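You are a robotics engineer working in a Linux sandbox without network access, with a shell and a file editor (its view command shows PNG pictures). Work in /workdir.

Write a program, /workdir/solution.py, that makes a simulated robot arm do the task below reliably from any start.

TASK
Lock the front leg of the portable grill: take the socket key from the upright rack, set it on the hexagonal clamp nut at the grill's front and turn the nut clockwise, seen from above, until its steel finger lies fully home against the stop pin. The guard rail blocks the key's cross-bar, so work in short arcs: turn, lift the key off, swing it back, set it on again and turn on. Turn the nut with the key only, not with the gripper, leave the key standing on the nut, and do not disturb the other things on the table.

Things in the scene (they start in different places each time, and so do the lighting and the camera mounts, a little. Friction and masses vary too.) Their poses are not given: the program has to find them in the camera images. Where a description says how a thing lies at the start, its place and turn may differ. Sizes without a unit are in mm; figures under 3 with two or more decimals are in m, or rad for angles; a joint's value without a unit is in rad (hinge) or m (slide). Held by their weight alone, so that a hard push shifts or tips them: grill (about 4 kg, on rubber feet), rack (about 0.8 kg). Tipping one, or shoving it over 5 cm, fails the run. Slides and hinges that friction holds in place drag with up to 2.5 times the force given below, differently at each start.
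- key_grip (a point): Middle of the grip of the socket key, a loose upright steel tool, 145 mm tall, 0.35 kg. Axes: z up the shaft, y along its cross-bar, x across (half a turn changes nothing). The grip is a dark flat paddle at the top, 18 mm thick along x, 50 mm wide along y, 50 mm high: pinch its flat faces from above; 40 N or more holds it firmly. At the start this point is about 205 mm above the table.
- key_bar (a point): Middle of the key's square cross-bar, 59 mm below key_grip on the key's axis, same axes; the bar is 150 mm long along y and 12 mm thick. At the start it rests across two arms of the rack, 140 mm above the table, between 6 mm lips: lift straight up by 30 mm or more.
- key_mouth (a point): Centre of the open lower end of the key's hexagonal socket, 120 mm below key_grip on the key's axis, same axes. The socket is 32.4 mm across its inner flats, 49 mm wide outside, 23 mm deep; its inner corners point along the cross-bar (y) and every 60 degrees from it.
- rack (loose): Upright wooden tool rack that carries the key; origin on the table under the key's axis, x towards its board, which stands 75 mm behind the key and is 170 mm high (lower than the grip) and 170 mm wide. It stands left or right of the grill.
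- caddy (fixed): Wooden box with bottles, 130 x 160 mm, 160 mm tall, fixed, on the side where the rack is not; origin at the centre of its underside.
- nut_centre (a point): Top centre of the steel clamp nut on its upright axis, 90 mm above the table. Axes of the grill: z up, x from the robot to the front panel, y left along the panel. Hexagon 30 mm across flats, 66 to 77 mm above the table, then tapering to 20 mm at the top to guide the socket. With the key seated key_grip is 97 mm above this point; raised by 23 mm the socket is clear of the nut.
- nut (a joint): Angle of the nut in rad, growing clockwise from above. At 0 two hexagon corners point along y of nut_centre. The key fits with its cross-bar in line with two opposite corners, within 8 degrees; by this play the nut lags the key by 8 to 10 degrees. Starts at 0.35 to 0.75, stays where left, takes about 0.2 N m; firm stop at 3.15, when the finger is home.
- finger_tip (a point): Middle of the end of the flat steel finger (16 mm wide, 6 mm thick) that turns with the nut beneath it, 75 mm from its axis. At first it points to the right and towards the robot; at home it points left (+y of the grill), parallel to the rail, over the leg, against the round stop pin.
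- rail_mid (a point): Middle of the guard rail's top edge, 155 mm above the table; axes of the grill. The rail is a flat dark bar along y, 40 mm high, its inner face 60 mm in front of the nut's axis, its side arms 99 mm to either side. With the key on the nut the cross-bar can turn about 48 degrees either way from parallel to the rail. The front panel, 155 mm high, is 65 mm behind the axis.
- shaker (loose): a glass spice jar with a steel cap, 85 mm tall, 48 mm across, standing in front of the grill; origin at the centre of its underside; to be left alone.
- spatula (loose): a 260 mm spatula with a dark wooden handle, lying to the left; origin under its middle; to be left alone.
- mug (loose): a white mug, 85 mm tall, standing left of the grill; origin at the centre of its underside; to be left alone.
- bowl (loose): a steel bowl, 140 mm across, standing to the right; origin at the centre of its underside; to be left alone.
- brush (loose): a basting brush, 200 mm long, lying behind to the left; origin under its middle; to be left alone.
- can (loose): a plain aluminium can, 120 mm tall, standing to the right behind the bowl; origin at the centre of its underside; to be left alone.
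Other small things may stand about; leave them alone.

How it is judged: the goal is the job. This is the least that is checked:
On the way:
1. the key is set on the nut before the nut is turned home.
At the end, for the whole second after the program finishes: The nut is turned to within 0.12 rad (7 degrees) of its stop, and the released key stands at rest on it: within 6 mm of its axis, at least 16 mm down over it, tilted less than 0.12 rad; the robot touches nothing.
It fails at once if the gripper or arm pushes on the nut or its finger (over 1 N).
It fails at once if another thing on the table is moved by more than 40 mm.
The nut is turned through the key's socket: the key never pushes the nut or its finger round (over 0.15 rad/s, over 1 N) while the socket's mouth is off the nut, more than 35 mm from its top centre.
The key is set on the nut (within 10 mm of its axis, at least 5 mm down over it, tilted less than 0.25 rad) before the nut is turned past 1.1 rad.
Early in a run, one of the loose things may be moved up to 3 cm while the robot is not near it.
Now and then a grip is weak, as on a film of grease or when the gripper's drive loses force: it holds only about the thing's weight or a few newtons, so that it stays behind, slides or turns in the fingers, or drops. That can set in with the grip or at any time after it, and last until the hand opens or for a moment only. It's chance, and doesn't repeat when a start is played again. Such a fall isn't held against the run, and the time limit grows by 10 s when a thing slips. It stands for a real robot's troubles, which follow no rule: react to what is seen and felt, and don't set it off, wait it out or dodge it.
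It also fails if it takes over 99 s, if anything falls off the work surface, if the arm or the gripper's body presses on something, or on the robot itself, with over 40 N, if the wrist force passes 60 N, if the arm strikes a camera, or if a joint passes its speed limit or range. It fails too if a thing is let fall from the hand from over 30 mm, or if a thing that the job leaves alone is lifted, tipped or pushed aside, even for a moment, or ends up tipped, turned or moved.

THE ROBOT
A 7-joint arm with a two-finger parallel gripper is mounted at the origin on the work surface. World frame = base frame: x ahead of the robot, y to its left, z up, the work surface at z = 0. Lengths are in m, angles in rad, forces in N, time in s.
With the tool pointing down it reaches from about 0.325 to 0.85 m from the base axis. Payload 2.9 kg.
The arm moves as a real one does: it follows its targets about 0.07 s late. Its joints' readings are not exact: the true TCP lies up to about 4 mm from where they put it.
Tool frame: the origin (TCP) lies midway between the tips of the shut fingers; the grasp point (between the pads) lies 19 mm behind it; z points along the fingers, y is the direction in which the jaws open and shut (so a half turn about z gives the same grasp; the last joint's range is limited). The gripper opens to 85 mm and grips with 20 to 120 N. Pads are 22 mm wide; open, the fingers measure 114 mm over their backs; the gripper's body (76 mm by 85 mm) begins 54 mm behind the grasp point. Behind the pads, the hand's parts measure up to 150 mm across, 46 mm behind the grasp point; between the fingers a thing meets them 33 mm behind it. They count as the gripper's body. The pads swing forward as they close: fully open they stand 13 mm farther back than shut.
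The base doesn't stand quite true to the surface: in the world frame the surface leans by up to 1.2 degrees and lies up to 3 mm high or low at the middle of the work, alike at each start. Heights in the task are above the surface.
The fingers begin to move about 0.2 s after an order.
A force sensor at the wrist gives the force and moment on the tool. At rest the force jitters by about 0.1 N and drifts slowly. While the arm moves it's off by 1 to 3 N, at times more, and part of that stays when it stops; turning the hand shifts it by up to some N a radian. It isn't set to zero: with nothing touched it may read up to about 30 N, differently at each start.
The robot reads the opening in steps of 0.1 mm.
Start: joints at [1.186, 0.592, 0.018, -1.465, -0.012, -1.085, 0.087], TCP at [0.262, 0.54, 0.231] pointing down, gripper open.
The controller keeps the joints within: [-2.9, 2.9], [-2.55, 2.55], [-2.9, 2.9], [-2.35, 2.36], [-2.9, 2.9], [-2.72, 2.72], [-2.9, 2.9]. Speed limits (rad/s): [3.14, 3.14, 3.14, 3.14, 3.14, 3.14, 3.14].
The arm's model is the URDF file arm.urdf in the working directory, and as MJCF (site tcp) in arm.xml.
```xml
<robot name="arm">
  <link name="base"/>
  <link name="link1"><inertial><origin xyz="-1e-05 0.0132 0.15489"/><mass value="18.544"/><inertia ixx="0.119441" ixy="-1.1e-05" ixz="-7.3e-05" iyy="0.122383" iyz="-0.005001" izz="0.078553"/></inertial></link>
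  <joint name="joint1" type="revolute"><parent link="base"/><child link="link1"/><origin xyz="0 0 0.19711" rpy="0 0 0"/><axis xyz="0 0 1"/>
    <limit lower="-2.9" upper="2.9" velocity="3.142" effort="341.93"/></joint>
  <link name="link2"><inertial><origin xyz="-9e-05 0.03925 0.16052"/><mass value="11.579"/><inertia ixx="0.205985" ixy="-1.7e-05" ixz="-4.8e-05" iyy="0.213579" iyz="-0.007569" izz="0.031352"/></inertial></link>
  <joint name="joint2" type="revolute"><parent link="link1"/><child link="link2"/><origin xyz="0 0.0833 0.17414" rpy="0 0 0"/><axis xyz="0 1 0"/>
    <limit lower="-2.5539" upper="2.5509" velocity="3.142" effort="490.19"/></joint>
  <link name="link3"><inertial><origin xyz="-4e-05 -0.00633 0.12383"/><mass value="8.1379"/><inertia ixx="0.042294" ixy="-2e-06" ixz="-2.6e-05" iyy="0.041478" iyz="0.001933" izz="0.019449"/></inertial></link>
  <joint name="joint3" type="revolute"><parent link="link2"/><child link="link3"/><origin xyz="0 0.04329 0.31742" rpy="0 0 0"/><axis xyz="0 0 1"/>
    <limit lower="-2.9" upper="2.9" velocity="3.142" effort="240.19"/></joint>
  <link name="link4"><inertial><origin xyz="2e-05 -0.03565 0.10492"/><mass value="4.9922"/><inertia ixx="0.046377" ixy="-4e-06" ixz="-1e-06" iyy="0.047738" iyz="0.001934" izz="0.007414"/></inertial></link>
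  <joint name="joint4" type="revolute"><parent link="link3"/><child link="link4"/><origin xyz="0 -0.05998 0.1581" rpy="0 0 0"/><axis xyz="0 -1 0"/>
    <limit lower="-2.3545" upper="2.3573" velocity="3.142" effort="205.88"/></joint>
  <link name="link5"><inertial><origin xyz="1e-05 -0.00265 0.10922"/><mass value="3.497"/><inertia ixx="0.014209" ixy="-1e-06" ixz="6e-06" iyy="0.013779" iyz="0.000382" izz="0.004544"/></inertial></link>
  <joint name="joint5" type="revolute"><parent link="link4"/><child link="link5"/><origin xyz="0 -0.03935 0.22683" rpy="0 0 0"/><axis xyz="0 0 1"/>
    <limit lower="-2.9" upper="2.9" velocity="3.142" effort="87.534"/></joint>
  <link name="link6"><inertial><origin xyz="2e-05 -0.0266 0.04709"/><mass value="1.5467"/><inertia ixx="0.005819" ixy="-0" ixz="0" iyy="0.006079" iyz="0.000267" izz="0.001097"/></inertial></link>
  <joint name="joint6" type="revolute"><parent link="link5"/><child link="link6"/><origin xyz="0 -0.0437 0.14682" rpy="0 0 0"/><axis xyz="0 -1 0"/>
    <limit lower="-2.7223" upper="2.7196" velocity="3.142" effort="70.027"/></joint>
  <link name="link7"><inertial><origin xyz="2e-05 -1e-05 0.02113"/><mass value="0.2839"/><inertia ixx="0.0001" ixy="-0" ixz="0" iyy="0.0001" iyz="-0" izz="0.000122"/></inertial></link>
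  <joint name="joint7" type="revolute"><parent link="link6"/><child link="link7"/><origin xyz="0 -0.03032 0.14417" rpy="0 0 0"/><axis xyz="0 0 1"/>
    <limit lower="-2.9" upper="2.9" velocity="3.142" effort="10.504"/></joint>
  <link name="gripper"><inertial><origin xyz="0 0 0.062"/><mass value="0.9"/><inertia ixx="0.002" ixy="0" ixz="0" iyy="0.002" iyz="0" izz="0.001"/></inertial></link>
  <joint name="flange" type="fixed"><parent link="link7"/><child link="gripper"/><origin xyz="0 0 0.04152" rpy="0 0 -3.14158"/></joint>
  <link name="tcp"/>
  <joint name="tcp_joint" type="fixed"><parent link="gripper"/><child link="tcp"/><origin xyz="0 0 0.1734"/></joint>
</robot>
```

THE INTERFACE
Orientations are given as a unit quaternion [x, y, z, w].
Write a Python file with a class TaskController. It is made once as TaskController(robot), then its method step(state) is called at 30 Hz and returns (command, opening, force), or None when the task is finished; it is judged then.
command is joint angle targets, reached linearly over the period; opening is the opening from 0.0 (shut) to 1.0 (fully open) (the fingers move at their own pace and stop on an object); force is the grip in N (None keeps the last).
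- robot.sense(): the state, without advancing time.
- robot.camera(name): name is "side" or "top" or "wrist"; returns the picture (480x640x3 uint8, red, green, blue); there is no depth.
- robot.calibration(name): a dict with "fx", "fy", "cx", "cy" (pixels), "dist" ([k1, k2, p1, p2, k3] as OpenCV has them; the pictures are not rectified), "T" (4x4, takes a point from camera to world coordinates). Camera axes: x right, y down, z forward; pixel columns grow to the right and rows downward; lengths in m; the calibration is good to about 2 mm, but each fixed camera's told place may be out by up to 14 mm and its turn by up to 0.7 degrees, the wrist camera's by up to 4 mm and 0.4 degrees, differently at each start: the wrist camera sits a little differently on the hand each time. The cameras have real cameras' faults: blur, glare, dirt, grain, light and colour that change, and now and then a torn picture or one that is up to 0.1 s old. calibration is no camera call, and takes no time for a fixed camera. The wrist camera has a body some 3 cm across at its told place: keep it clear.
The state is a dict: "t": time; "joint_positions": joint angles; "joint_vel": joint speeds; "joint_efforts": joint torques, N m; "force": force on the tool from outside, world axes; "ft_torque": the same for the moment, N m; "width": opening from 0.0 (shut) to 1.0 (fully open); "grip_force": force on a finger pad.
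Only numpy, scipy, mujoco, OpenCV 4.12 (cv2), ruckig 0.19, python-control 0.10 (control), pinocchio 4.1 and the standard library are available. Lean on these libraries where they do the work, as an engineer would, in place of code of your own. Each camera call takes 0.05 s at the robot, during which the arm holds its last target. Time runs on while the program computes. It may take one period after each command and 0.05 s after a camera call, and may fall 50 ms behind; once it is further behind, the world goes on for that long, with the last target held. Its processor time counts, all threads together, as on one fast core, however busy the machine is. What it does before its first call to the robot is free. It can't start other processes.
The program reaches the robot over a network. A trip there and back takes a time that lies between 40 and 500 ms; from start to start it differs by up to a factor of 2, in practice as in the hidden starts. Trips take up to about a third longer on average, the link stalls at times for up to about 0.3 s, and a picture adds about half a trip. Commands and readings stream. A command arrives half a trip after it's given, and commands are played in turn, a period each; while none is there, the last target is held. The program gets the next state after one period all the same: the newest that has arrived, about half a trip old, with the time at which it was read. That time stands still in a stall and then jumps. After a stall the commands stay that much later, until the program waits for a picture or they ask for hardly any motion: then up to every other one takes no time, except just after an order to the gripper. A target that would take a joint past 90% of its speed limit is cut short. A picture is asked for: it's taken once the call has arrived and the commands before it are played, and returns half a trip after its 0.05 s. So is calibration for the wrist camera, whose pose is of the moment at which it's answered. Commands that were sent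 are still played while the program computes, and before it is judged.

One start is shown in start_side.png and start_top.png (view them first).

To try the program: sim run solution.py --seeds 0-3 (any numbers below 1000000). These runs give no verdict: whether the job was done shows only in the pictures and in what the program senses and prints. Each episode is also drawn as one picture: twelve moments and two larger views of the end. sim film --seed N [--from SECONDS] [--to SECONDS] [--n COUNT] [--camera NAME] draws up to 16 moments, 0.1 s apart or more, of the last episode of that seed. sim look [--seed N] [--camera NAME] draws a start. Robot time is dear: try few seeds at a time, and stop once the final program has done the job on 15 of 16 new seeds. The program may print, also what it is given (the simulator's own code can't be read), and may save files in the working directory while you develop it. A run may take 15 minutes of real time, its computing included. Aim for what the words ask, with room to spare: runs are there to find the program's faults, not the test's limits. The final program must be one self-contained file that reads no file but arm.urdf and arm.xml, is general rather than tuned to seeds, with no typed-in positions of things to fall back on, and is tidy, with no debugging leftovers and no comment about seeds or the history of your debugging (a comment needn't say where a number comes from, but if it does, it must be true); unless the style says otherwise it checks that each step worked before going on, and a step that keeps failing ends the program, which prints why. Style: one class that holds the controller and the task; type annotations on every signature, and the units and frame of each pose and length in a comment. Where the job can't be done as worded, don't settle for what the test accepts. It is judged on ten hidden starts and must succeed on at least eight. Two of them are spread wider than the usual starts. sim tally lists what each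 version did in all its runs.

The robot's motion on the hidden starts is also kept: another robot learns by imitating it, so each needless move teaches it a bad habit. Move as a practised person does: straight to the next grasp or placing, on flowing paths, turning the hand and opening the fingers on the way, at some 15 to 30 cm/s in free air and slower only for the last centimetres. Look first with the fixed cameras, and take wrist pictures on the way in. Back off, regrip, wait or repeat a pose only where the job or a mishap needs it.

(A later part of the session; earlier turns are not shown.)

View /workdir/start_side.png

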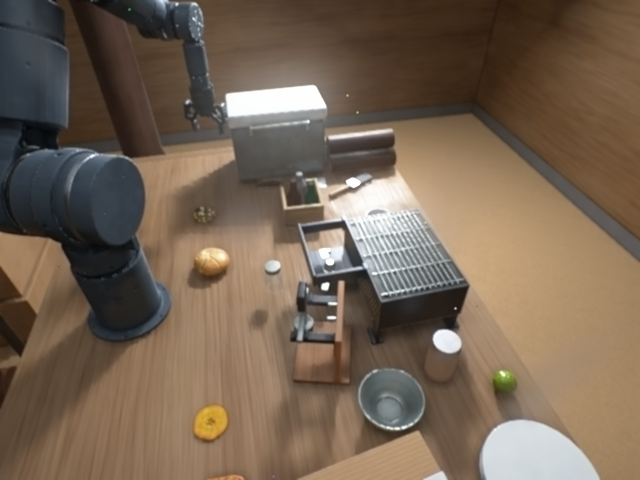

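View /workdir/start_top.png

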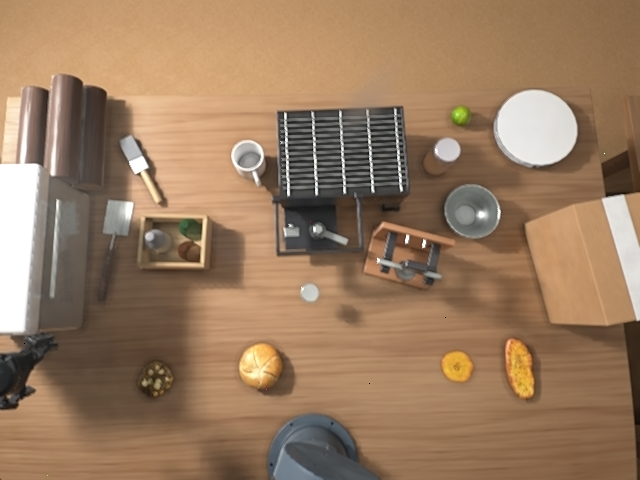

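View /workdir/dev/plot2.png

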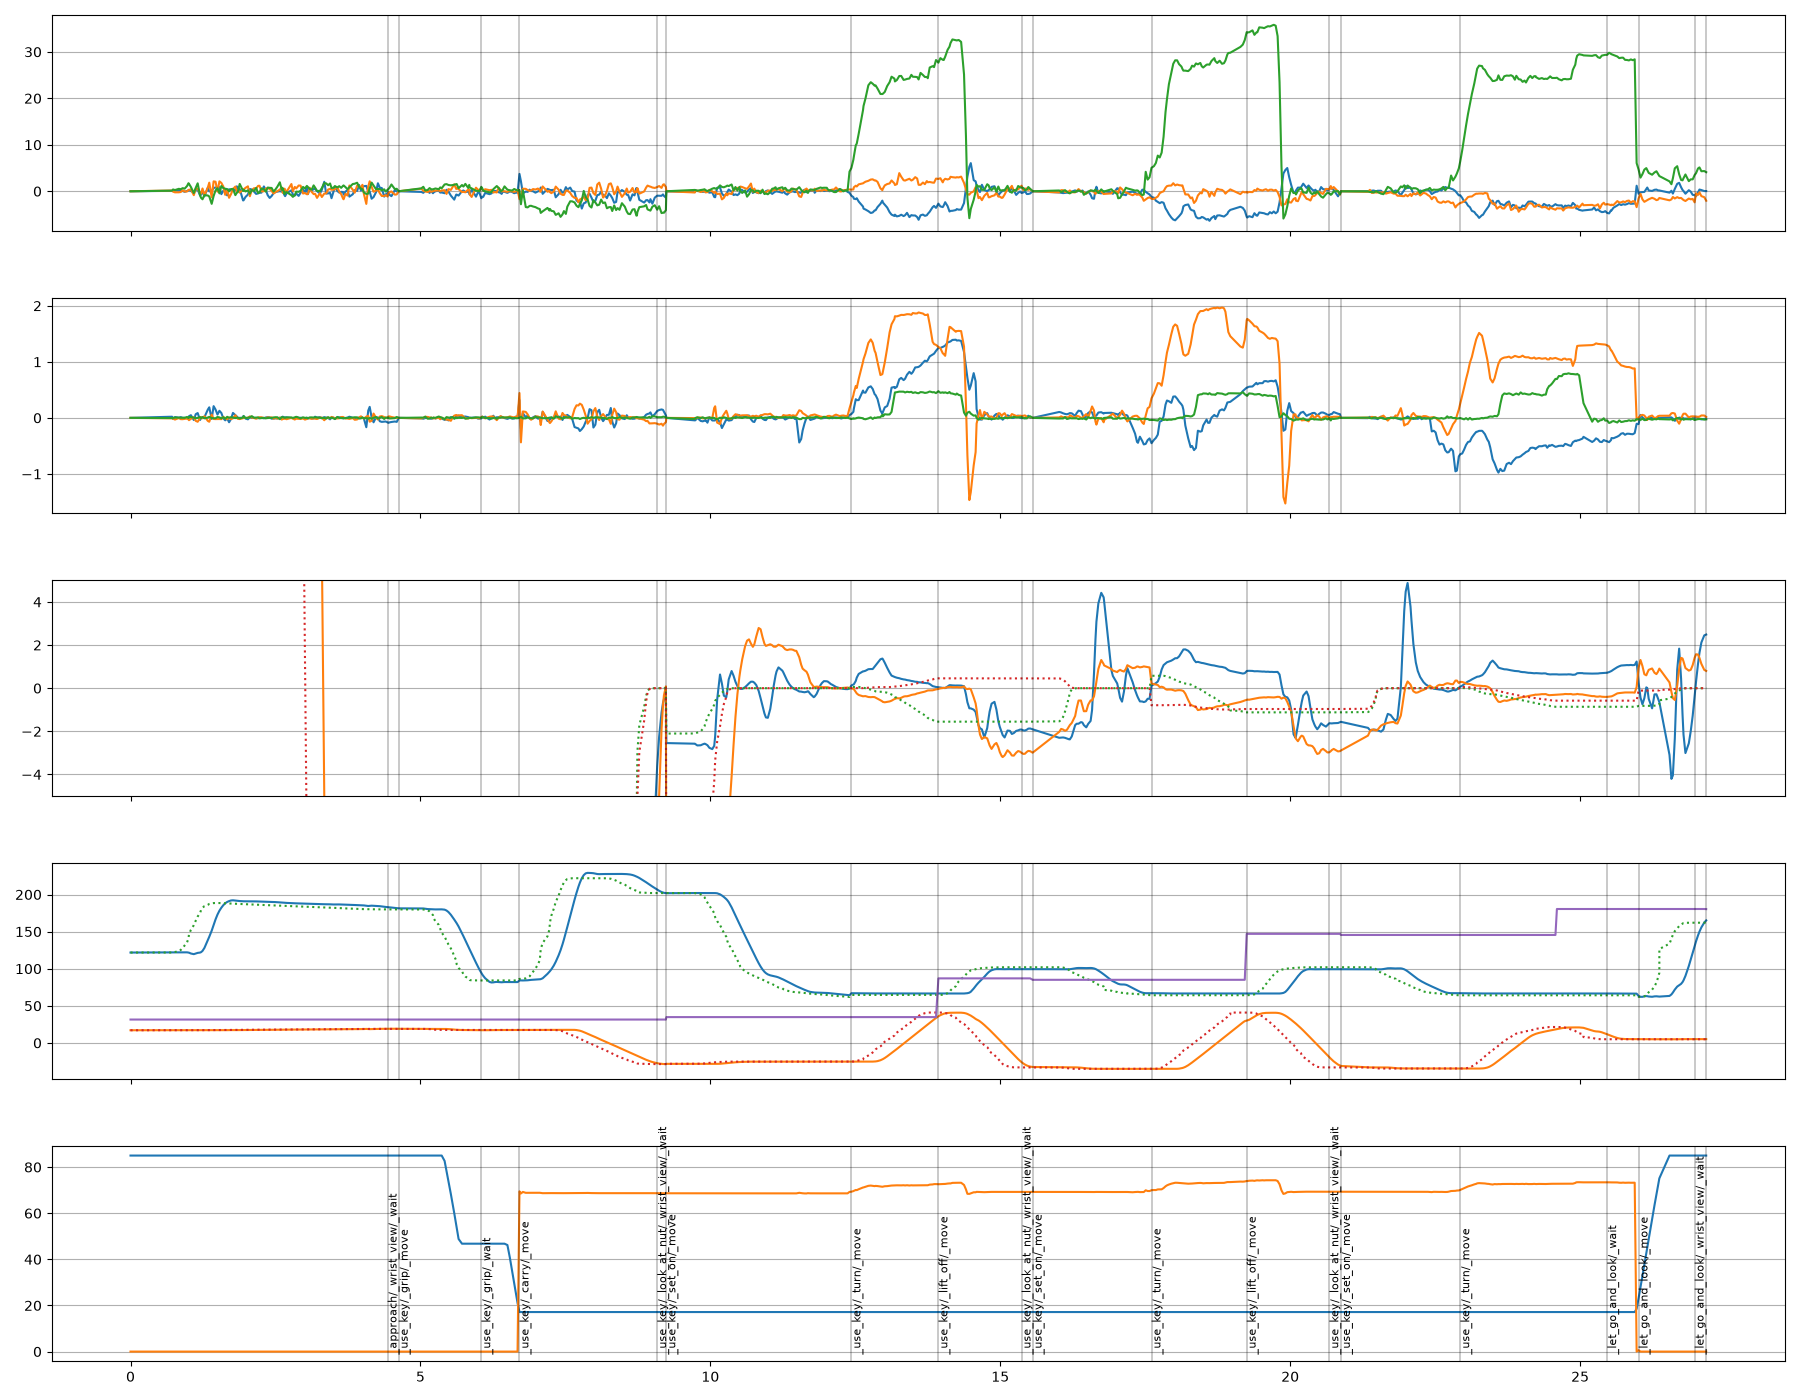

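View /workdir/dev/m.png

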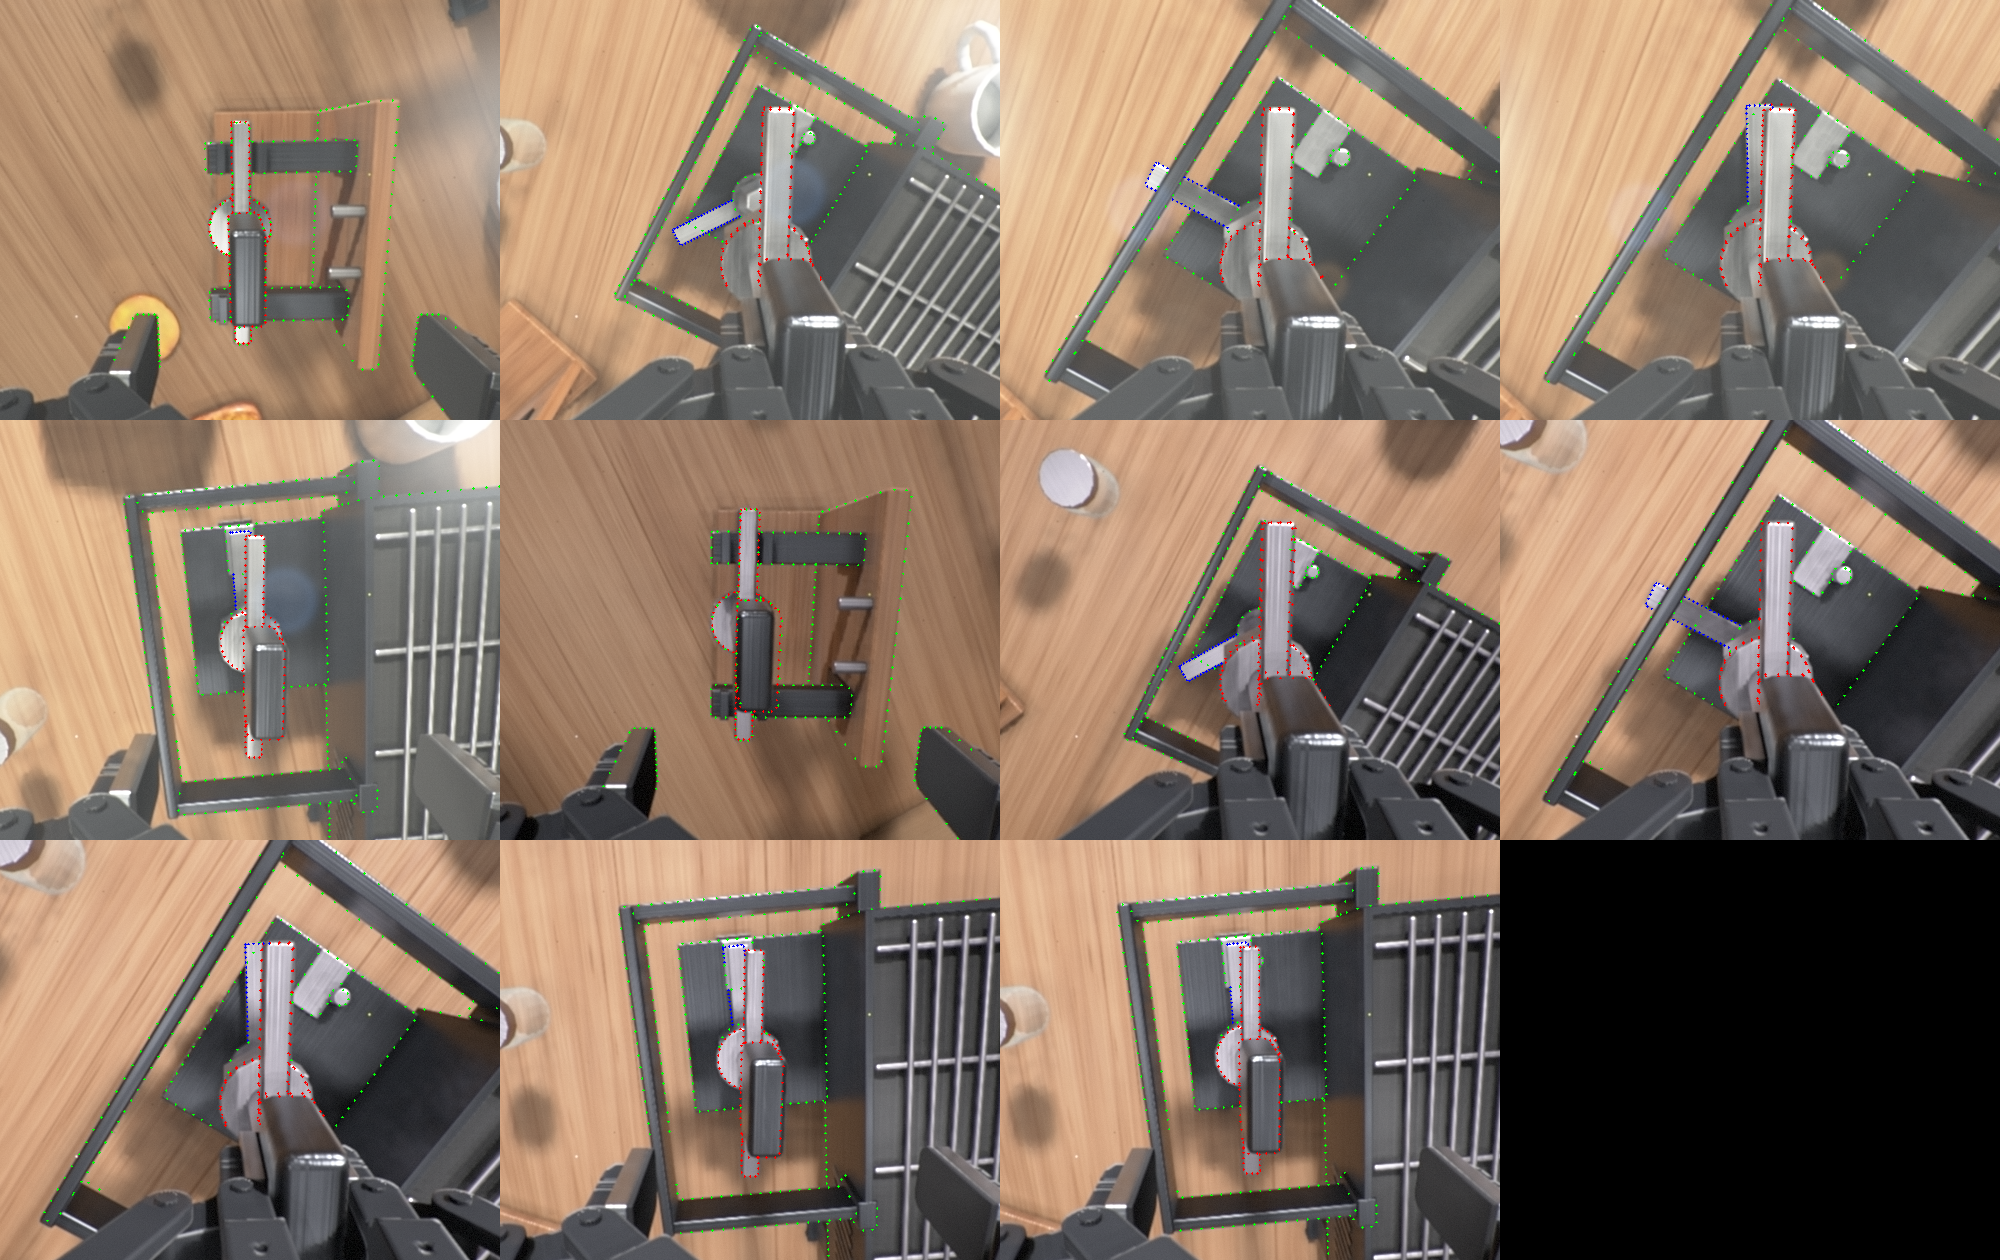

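View /workdir/dev/plot3.png

```bash
cd /workdir/dev; python -c "
from common import *
L=pickle.load(open('log/3.pkl','rb')); L2=pickle.load(open('log/2.pkl','rb'))
save('m.png',np.hstack([cv2.resize(p[1][70:260,290:420],None,fx=5,fy=5,interpolation=cv2.INTER_CUBIC) for p in L['pics'][-2:]+L2['pics'][-1:]]))"
```

View /workdir/dev/m.png

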